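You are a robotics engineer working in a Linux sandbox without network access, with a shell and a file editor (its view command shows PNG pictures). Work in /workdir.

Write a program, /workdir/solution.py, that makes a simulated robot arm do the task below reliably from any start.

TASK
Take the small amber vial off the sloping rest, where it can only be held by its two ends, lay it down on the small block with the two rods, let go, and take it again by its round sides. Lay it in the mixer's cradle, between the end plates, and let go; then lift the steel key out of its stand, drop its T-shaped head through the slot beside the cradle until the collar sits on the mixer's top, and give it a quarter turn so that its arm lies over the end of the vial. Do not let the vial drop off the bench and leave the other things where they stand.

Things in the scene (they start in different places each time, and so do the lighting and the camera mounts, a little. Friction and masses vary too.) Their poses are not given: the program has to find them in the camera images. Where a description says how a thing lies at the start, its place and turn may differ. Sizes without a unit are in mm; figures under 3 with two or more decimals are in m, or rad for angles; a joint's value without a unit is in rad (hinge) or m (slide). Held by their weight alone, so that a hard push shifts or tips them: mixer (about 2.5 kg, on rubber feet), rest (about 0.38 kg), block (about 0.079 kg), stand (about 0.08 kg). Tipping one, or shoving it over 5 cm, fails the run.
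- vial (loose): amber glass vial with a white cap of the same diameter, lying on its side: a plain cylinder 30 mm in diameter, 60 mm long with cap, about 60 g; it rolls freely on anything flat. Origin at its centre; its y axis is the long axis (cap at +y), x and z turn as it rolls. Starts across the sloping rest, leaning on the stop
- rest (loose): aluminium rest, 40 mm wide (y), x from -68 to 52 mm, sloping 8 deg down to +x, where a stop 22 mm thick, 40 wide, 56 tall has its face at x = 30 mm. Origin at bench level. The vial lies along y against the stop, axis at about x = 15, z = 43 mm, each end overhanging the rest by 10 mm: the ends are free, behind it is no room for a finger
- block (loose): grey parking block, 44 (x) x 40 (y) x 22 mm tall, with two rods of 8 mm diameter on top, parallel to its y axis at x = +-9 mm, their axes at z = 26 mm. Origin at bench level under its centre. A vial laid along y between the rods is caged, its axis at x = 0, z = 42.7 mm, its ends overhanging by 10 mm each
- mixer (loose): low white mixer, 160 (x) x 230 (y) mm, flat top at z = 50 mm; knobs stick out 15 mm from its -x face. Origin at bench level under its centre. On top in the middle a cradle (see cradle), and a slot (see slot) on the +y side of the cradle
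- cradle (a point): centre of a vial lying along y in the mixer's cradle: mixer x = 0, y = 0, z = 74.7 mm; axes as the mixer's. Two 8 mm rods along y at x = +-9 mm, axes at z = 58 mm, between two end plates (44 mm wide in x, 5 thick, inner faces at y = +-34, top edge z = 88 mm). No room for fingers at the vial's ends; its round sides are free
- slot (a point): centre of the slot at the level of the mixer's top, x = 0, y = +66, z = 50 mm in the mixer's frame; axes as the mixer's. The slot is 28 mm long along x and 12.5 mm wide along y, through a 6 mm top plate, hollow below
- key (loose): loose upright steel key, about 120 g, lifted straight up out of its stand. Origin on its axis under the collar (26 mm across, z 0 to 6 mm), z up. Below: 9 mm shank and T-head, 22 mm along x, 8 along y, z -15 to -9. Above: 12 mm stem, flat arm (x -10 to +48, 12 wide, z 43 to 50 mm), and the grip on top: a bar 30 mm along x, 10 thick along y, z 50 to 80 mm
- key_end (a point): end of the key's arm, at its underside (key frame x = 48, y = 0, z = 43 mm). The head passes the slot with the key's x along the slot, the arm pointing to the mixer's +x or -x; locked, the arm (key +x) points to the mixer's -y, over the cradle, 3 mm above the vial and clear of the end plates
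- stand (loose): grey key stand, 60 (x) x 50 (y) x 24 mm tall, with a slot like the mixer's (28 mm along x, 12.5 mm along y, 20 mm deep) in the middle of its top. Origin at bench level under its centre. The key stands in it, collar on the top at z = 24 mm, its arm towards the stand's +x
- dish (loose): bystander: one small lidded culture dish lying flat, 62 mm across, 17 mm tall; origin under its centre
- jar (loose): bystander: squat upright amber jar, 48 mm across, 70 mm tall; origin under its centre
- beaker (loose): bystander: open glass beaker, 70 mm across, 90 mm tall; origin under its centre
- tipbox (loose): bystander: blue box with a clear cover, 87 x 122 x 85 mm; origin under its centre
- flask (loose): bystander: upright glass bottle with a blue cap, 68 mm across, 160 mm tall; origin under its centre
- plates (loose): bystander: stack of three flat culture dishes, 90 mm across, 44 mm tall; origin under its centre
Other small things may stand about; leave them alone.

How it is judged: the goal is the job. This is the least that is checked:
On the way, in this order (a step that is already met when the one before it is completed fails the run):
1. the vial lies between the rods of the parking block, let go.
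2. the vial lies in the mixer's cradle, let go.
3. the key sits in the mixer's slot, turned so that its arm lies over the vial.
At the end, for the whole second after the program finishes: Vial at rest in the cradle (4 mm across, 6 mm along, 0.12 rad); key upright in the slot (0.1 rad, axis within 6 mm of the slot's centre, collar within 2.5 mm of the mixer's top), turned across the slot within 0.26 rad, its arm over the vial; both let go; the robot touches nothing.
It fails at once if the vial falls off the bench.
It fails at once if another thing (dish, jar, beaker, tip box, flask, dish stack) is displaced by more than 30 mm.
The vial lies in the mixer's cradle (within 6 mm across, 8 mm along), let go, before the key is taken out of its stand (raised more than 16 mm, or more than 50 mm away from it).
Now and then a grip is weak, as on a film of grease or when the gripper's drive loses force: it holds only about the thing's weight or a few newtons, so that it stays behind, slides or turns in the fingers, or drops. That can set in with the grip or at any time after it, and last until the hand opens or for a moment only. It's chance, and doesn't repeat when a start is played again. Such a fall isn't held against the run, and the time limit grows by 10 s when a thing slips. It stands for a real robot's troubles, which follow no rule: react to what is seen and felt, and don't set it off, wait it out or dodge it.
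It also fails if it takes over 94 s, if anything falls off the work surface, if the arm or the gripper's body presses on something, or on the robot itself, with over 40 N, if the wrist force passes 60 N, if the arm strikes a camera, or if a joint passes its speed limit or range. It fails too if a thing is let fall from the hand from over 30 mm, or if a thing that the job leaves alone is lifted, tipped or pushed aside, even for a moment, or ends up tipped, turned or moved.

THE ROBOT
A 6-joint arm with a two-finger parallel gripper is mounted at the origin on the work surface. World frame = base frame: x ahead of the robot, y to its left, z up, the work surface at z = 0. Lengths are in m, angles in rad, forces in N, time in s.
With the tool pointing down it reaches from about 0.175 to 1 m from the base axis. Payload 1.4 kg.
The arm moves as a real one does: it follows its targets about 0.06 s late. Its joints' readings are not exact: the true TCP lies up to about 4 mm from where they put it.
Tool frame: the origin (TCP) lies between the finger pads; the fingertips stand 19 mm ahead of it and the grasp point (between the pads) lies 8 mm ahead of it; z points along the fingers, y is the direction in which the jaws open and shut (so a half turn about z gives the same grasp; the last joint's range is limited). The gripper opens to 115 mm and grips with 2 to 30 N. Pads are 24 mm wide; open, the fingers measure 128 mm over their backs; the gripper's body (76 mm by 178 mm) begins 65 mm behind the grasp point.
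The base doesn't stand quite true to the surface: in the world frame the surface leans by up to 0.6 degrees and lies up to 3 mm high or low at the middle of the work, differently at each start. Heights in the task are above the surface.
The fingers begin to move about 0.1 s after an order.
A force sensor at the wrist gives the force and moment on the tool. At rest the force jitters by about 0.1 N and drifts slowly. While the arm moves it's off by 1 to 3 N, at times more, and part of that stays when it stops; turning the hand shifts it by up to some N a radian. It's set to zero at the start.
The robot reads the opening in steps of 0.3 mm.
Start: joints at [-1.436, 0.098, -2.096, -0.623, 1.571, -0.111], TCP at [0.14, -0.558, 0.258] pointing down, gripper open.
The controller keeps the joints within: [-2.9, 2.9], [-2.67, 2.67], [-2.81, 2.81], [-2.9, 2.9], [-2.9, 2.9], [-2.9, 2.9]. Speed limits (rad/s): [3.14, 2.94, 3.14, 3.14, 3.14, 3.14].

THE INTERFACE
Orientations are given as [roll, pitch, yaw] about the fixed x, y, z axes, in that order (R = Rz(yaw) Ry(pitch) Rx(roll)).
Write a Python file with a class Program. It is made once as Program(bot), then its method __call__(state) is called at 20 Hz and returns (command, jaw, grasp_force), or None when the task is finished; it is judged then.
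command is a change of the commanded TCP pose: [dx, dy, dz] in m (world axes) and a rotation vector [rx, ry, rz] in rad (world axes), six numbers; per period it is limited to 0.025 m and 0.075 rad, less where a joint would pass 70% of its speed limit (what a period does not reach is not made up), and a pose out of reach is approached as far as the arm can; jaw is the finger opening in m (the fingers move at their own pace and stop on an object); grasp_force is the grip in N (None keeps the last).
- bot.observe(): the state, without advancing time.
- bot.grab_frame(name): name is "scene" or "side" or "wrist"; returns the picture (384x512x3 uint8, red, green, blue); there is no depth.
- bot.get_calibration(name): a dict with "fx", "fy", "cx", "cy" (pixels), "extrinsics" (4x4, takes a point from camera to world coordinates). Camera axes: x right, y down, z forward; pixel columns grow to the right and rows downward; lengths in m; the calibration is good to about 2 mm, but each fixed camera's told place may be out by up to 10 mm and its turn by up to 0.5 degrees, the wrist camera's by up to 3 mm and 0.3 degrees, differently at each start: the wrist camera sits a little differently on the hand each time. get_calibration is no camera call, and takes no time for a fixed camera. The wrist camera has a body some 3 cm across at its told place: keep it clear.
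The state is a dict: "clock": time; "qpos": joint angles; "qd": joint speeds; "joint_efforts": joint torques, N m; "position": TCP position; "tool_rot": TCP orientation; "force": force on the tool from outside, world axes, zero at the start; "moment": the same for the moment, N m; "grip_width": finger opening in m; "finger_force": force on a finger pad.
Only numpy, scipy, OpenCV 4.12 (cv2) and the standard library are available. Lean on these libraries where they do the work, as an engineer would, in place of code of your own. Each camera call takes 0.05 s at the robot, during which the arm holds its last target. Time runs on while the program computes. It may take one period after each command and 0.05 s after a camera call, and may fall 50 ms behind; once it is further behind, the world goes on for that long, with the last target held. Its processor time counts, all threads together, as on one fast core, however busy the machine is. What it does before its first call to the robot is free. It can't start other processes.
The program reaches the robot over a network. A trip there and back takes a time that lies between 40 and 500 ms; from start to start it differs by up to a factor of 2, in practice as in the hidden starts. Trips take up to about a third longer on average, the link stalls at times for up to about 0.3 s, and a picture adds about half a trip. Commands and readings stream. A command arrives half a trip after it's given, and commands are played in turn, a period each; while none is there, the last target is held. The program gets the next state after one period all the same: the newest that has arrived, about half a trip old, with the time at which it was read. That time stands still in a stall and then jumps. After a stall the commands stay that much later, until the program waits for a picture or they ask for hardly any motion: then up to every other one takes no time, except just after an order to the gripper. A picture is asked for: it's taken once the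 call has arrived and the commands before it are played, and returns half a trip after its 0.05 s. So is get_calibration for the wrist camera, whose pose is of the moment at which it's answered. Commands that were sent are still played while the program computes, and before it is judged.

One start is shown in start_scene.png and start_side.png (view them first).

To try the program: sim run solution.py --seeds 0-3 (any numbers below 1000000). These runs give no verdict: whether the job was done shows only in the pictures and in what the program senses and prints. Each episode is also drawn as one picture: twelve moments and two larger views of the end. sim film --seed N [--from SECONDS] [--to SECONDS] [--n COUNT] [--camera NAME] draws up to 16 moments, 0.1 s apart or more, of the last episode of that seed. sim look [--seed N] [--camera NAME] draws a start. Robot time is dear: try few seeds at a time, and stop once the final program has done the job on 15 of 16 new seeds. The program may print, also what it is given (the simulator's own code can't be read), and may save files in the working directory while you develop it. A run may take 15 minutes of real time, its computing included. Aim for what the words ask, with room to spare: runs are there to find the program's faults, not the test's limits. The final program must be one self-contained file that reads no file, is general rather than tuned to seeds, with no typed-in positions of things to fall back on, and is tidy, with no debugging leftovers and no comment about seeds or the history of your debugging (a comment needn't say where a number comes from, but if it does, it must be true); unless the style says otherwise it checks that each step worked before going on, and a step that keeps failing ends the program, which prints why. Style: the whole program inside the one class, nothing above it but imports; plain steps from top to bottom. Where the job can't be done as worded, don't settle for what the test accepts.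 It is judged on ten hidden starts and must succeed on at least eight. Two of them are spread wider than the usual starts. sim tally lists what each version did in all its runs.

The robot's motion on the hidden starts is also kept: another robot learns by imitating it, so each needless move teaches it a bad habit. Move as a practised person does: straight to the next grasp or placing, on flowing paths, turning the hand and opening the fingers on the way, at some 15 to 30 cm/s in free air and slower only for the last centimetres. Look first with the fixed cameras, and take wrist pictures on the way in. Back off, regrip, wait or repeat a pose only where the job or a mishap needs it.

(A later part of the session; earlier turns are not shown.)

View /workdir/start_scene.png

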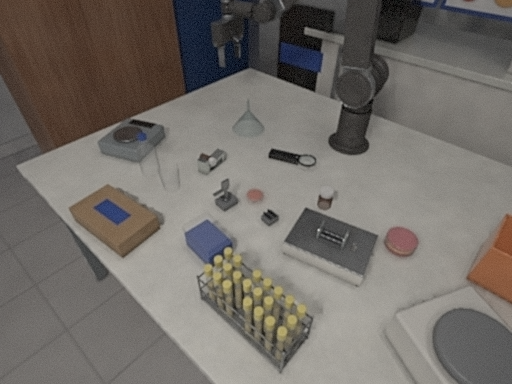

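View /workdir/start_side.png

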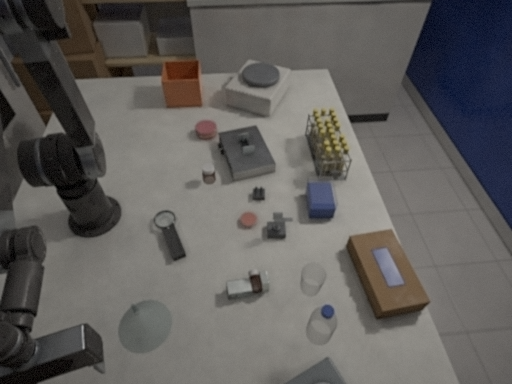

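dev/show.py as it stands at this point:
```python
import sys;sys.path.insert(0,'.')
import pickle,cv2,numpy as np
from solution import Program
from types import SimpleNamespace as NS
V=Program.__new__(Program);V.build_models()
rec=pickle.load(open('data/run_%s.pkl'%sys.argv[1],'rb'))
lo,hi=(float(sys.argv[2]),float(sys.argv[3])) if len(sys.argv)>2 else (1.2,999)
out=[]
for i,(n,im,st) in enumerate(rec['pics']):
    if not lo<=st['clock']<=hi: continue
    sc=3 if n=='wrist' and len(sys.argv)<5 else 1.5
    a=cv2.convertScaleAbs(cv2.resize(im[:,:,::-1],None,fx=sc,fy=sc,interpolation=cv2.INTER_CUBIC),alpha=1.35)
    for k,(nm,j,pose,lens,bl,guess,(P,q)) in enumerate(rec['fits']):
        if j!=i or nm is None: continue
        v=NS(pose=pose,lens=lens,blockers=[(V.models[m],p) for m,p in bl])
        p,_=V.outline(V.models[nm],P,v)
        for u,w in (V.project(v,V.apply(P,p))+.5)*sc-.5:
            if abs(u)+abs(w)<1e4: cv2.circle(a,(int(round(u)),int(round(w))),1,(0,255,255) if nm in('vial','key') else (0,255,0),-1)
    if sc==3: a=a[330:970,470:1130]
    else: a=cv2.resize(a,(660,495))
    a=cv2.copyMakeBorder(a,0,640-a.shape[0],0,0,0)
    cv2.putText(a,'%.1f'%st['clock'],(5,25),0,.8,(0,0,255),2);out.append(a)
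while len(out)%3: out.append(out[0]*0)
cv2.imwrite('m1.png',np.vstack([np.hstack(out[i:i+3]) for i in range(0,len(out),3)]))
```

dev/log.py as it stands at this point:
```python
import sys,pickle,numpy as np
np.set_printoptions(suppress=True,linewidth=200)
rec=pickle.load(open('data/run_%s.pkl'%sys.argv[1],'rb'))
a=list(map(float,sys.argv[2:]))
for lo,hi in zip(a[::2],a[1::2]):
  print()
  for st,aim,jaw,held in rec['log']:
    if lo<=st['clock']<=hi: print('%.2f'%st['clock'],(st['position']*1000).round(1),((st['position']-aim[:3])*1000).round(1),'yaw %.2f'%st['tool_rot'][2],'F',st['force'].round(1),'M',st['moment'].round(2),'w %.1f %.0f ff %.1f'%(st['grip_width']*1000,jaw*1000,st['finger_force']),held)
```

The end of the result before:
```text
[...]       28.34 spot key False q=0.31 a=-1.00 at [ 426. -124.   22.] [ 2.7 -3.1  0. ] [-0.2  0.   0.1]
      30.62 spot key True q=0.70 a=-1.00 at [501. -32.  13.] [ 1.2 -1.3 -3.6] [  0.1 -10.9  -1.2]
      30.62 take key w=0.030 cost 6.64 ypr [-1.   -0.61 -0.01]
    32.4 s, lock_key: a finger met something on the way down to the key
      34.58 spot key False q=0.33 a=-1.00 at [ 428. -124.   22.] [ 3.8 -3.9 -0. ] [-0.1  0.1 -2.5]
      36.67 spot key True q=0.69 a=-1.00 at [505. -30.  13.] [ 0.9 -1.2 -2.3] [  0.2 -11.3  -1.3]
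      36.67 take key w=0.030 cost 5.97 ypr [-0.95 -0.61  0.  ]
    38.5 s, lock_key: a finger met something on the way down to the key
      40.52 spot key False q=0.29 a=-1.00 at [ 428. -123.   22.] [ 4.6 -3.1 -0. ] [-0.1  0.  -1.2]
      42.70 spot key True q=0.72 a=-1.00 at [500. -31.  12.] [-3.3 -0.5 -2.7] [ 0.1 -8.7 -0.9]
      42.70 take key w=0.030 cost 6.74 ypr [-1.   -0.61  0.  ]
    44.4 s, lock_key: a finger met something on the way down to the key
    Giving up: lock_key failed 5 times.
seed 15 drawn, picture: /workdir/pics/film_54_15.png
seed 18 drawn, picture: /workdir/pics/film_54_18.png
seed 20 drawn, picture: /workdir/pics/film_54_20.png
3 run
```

```bash
cd /workdir; python3 dev/show.py 18 20 30 wide; cp m1.png a.png; python3 dev/show.py 20 21 31 wide; cp m1.png b.png;  python3 dev/show.py 15 26 60 ; cp m1.png m2.png; python3 -c "
import cv2,numpy as np
a,b=cv2.imread('a.png'),cv2.imread('b.png');cv2.imwrite('m1.png',np.vstack([a[:495],b[:495],b[640:1135]]))"; python3 dev/log.py 20 25.3 26.6 | cut -c1-110; python3 dev/log.py 15 28.2 29.2 34.9 36.2 | cut -c1-130
```

View /workdir/m1.png

View /workdir/m2.png

```text

25.30 [461.1  27.8  61.4] [-0.5  0.2 19. ] yaw -1.00 F [ 0.  -0.2 -0.6] M [ 0.29  0.15 -0.  ] w 47.9 48 ff 0.0
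25.35 [461.   27.8  53.5] [-0.6  0.2 14.7] yaw -1.00 F [ 0.3  0.2 -1. ] M [ 0.3   0.15 -0.  ] w 47.9 48 ff 0.0
25.41 [460.8  27.7  45.3] [-0.8  0.1  8.8] yaw -1.00 F [-0.6 -0.4 -1.1] M [ 0.29  0.15 -0.01] w 47.9 48 ff 0.0
25.46 [460.5  27.7  39.4] [-1.1  0.1  4.4] yaw -1.00 F [-0.3 -0.3 -0.6] M [0.3  0.15 0.  ] w 47.9 48 ff 0.1 No
25.50 [460.8  27.3  36.7] [-0.8 -0.3  0. ] yaw -1.00 F [-3.5 -1.3 13.5] M [-0.52 -0.3  -0.25] w 47.9 48 ff 6.1
25.55 [461.4  26.9  35.5] [-0.2 -0.7 -1.4] yaw -1.00 F [-3.9 -6.2 13.7] M [-1.17 -0.27 -0.59] w 47.9 48 ff 5.9
25.59 [461.7  26.6  34.9] [ 0.  -1.  -2.7] yaw -1.00 F [-5.  -6.9 16.2] M [-1.34 -0.34 -0.66] w 47.9 48 ff 6.9
25.65 [461.7  26.6  34.9] [ 0.1 -1.  -4.4] yaw -1.00 F [-4.2 -7.1  9.9] M [-1.06 -0.05 -0.62] w 47.9 48 ff 5.7
25.70 [461.6  26.6  35.3] [-0.1 -1.  -7.2] yaw -1.00 F [-1.7 -7.7  3.2] M [-0.84  0.11 -0.57] w 47.9 48 ff 4.9
25.75 [461.4  26.7  35.8] [ -0.2  -0.9 -11.5] yaw -1.00 F [ 0.2 -7.7 -1.9] M [-0.62  0.19 -0.47] w 47.9 48 ff 
25.81 [461.1  26.9  36.6] [ -0.5  -0.7 -17. ] yaw -1.00 F [ 0.8 -5.8 -4.1] M [-0.27  0.21 -0.32] w 47.9 48 ff 
25.85 [461.1  27.3  38.2] [ -0.6  -0.3 -22.6] yaw -1.00 F [-0.2 -0.3 -1.6] M [ 0.28  0.16 -0.01] w 47.9 48 ff 
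25.91 [460.9  27.4  42.6] [ -0.7  -0.2 -25.4] yaw -1.00 F [-0.3 -0.2 -0.9] M [ 0.3   0.16 -0.  ] w 47.9 48 ff 
25.96 [460.8  27.4  48.4] [ -0.8  -0.2 -26.1] yaw -1.00 F [-0.1 -0.  -0.9] M [ 0.3   0.16 -0.  ] w 47.9 48 ff 
26.00 [460.8  27.3  54.4] [ -0.8  -0.3 -25.3] yaw -1.00 F [ 0.2  0.3 -1. ] M [ 0.3   0.16 -0.  ] w 47.9 48 ff 
26.06 [461.1  27.4  64. ] [ -0.5  -0.2 -19.3] yaw -1.00 F [ 0.1 -0.3 -0.8] M [0.29 0.15 0.  ] w 47.9 48 ff 0.0
26.11 [461.5  27.5  72.1] [ -0.1  -0.1 -13.3] yaw -1.00 F [-0.5 -0.4 -0.5] M [ 0.27  0.15 -0.  ] w 47.9 48 ff 
26.16 [462.1  27.5  79.2] [ 0.5 -0.1 -7.2] yaw -1.00 F [-0.  -0.2 -0.4] M [ 0.26  0.14 -0.01] w 47.9 48 ff 0.0
26.20 [462.6  27.6  83.6] [ 1.  0. -3.] yaw -1.00 F [-1.   0.2 -0. ] M [0.26 0.14 0.  ] w 47.9 48 ff 0.0 None
26.26 [463.   27.8  87.3] [1.4 0.2 0.6] yaw -1.01 F [-0.4  0.1  0.2] M [ 0.26  0.14 -0.  ] w 47.9 48 ff 0.0 No
26.31 [463.   27.8  88.1] [1.3 0.2 1.5] yaw -1.01 F [ 0.  0. -0.] M [0.27 0.13 0.01] w 47.9 48 ff 0.0 None
26.35 [462.7  27.9  87.7] [1.1 0.3 1. ] yaw -1.00 F [-0.  -0.1 -0.6] M [ 0.29  0.15 -0.  ] w 47.9 48 ff 0.0 No
26.41 [462.2  27.9  86.5] [ 0.6  0.3 -0.2] yaw -1.00 F [-0.  -0.1 -0.5] M [ 0.29  0.16 -0.  ] w 47.9 48 ff 0.0
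26.46 [461.8  27.9  85.5] [0.4 0.1 0. ] yaw -1.00 F [-0.   0.1 -0.6] M [ 0.29  0.15 -0.  ] w 47.9 48 ff 0.0 No

28.20 [557.6 138.   37.3] [ 6.   1.8 -2.9] yaw -1.83 F [-9.7 -3.2 35. ] M [-1.36  1.41 -0.36] w 47.9 48 ff 0.0 None
28.25 [557.7 138.   37.3] [ 6.1  1.9 -6. ] yaw -1.83 F [ 4.5  1.  15. ] M [-0.14 -0.37  0.19] w 47.9 48 ff 0.0 None
28.30 [555.  137.7  38.1] [  3.4   1.5 -10. ] yaw -1.83 F [-0.7 -0.1 -0.5] M [ 0.41 -0.06 -0.02] w 47.9 48 ff 0.0 None
28.35 [553.3 137.1  39.2] [  1.7   0.9 -15.2] yaw -1.82 F [ 0.  -0.3 -0.1] M [ 0.37 -0.06 -0.02] w 47.9 48 ff 0.0 None
28.40 [552.8 136.9  39.9] [  1.2   0.8 -21.7] yaw -1.82 F [ 0.3 -0.2  0.2] M [ 0.39 -0.1   0.  ] w 47.9 48 ff 0.0 None
28.44 [552.1 136.8  40.3] [  0.6   0.6 -28.5] yaw -1.82 F [ 0.4 -0.3 -0.4] M [ 0.39 -0.11 -0.  ] w 47.9 48 ff 0.0 None
28.50 [551.1 136.4  42.3] [ -0.4   0.2 -33.1] yaw -1.82 F [ 0.4 -0.2 -0.6] M [ 0.41 -0.09 -0.01] w 47.9 48 ff 0.0 None
28.55 [550.6 136.2  46.2] [ -0.9   0.1 -34.3] yaw -1.82 F [ 0.   0.2 -0.7] M [ 0.42 -0.09 -0.01] w 47.9 48 ff 0.0 None
28.60 [550.6 136.2  52.4] [ -1.    0.  -31.8] yaw -1.82 F [-0.2  0.2 -0.5] M [ 0.41 -0.1  -0.01] w 47.9 48 ff 0.0 None
28.65 [550.9 136.2  60.3] [ -0.6   0.1 -26. ] yaw -1.82 F [-0.5  0.4 -0.1] M [ 0.39 -0.11 -0.  ] w 47.9 48 ff 0.0 None
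28.70 [551.4 136.4  68.9] [ -0.1   0.2 -18.3] yaw -1.82 F [-0.4  0.1  1. ] M [ 0.38 -0.09  0.  ] w 47.9 48 ff 0.0 None
28.75 [551.9 136.5  76.9] [  0.4   0.3 -10.6] yaw -1.82 F [-0.1 -0.2  1. ] M [ 0.37 -0.09 -0.  ] w 47.9 48 ff 0.0 None
28.80 [552.5 136.7  83.5] [ 0.9  0.5 -4.1] yaw -1.82 F [-0.2 -0.3  0.4] M [ 0.35 -0.08 -0.01] w 47.9 48 ff 0.0 None
28.85 [553.  136.8  87.9] [1.4 0.6 0.3] yaw -1.83 F [-0.2  0.2  0.8] M [ 0.34 -0.09 -0.  ] w 47.9 48 ff 0.0 None
28.90 [553.1 136.8  89.9] [1.5 0.7 2.3] yaw -1.83 F [ 0.2 -0.   0.5] M [ 0.35 -0.08  0.01] w 47.9 48 ff 0.0 None
28.95 [552.8 136.7  90. ] [1.3 0.5 2.5] yaw -1.82 F [ 0.2 -0.1  0.2] M [ 0.38 -0.09  0.01] w 47.9 48 ff 0.0 None
29.00 [552.4 136.6  89.4] [0.8 0.3 2. ] yaw -1.82 F [ 0.1 -0.2 -0.1] M [ 0.37 -0.09 -0.  ] w 47.9 48 ff 0.0 None

34.91 [550.3 131.8  31. ] [-0.2 -0.4  5.7] yaw -1.82 F [ 0.1 -0.   0.1] M [ 0.31 -0.07 -0.01] w 47.9 48 ff 0.0 None
34.96 [550.6 131.9  30.9] [ 0.1 -0.3  6.5] yaw -1.82 F [0.2 0.  0.3] M [ 0.31 -0.08 -0.  ] w 47.9 48 ff 0.0 None
35.01 [550.8 132.   30.6] [ 0.3 -0.2  7. ] yaw -1.82 F [0.  0.  0.3] M [ 0.32 -0.08 -0.01] w 47.9 48 ff 0.0 None
35.06 [550.8 132.1  29.9] [ 0.3 -0.1  7.1] yaw -1.82 F [-0.1 -0.2  0.2] M [ 0.31 -0.08 -0.01] w 47.9 48 ff 0.0 None
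35.11 [550.8 132.1  29. ] [ 0.3 -0.1  6.9] yaw -1.82 F [-0.1 -0.2  0.3] M [ 0.31 -0.07  0.  ] w 47.9 48 ff 0.0 None
35.16 [550.8 132.1  28. ] [ 0.3 -0.1  6.3] yaw -1.82 F [-0.  -0.1  0.2] M [ 0.31 -0.08 -0.  ] w 47.9 48 ff 0.0 None
35.17 [550.8 132.1  27.6] [ 0.3 -0.1  6.2] yaw -1.82 F [-0.  -0.1  0.1] M [ 0.32 -0.08  0.  ] w 47.9 48 ff 0.0 None
35.17 [550.8 132.1  27.6] [ 0.3 -0.1  6.3] yaw -1.82 F [-0.  -0.1  0.1] M [ 0.32 -0.08  0.  ] w 47.9 48 ff 0.0 None
35.31 [550.9 132.1  25. ] [ 0.4 -0.2  0. ] yaw -1.82 F [-3.7 -3.3  9.7] M [-0.23  0.39 -0.05] w 47.9 48 ff 0.0 None
35.36 [551.6 131.9  24.9] [ 1.1 -0.3 -0.2] yaw -1.82 F [-6.7 -7.1 16.3] M [-0.79  0.79 -0.07] w 47.9 0 ff 0.0 None
35.41 [552.  131.9  24.8] [ 1.5 -0.3 -0.2] yaw -1.82 F [-8.  -8.5 19.9] M [-1.06  0.98 -0.1 ] w 47.9 0 ff 0.0 None
35.46 [552.4 131.9  24.8] [ 1.9 -0.3 -0.3] yaw -1.83 F [-9.2 -9.7 22.3] M [-1.24  1.16 -0.12] w 47.9 0 ff 0.0 None
35.51 [552.6 131.9  24.7] [ 2.1 -0.3 -0.3] yaw -1.83 F [-10.  -10.4  23.9] M [-1.35  1.23 -0.12] w 47.9 0 ff 0.0 None
35.56 [552.7 131.9  24.7] [ 2.2 -0.3 -0.3] yaw -1.83 F [-10.6 -10.8  25. ] M [-1.41  1.31 -0.14] w 47.9 0 ff 0.0 None
35.61 [552.7 131.9  24.9] [ 2.2 -0.3 -0.1] yaw -1.83 F [-1.4 -7.7 11. ] M [-0.78  0.18  0.04] w 47.9 0 ff 0.0 None
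35.66 [551.7 132.4  25.3] [1.3 0.2 0.2] yaw -1.82 F [0.1 0.  0.1] M [ 0.32 -0.07 -0.01] w 47.9 0 ff 0.0 None
35.71 [551.5 132.4  25.8] [1.  0.2 0.8] yaw -1.82 F [ 0.2 -0.1  0.4] M [ 0.3  -0.08  0.01] w 47.5 0 ff 0.0 None
35.76 [551.5 132.4  25.8] [1.  0.2 0.8] yaw -1.82 F [ 0.2 -0.1  0.1] M [ 0.31 -0.07  0.01] w 42.7 0 ff 0.0 None
35.81 [551.4 132.4  25.7] [0.9 0.2 0.7] yaw -1.82 F [ 0.1 -0.2  0.2] M [ 0.31 -0.07 -0.  ] w 35.7 0 ff 0.0 None
35.85 [551.2 132.4  25.6] [0.8 0.1 0.6] yaw -1.82 F [ 0.6  0.2 -0. ] M [ 0.32 -0.17  0.03] w 29.5 0 ff 12.3 None
35.91 [551.1 132.4  25.6] [0.6 0.1 0.4] yaw -1.82 F [0.5 0.2 1.2] M [ 0.24 -0.11  0.03] w 29.5 0 ff 22.0 key
35.96 [551.2 132.3  25.6] [ 0.7  0.1 -0.3] yaw -1.82 F [0.4 0.1 1.2] M [ 0.24 -0.11  0.03] w 29.5 0 ff 22.0 key
36.01 [551.1 132.3  25.6] [ 0.6  0.1 -2.1] yaw -1.82 F [0.6 0.2 1.4] M [ 0.24 -0.12  0.04] w 29.5 0 ff 22.0 key
36.06 [551.1 132.3  25.6] [ 0.6  0.1 -5.7] yaw -1.82 F [0.5 0.2 1.8] M [ 0.19 -0.12  0.06] w 29.5 0 ff 22.0 key
36.11 [551.  132.3  25.5] [  0.6   0.1 -11.4] yaw -1.82 F [0.6 0.3 2.2] M [ 0.18 -0.11  0.04] w 29.5 0 ff 22.0 key
36.16 [551.  132.3  25.5] [  0.5   0.  -19.5] yaw -1.82 F [0.5 0.4 2.4] M [ 0.15 -0.11  0.04] w 29.5 0 ff 22.0 key
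36.20 [551.  132.2  25.5] [  0.5   0.  -29.8] yaw -1.82 F [0.5 0.4 2.7] M [ 0.12 -0.1   0.03] w 29.5 0 ff 22.0 key
36.20 [551.  132.2  25.5] [  0.5   0.  -41.8] yaw -1.82 F [0.5 0.4 2.7] M [ 0.12 -0.1   0.03] w 29.5 0 ff 22.0 key
36.20 [551.  132.2  25.5] [  0.5   0.  -54.9] yaw -1.82 F [0.5 0.4 2.7] M [ 0.12 -0.1   0.03] w 29.5 0 ff 22.0 key
36.20 [551.  132.2  25.5] [  0.5   0.  -68.5] yaw -1.82 F [0.5 0.4 2.7] M [ 0.12 -0.1   0.03] w 29.5 0 ff 22.0 key
36.20 [551.  132.2  25.5] [  0.5   0.  -82.5] yaw -1.82 F [0.5 0.4 2.7] M [ 0.12 -0.1   0.03] w 29.5 0 ff 22.0 key
```

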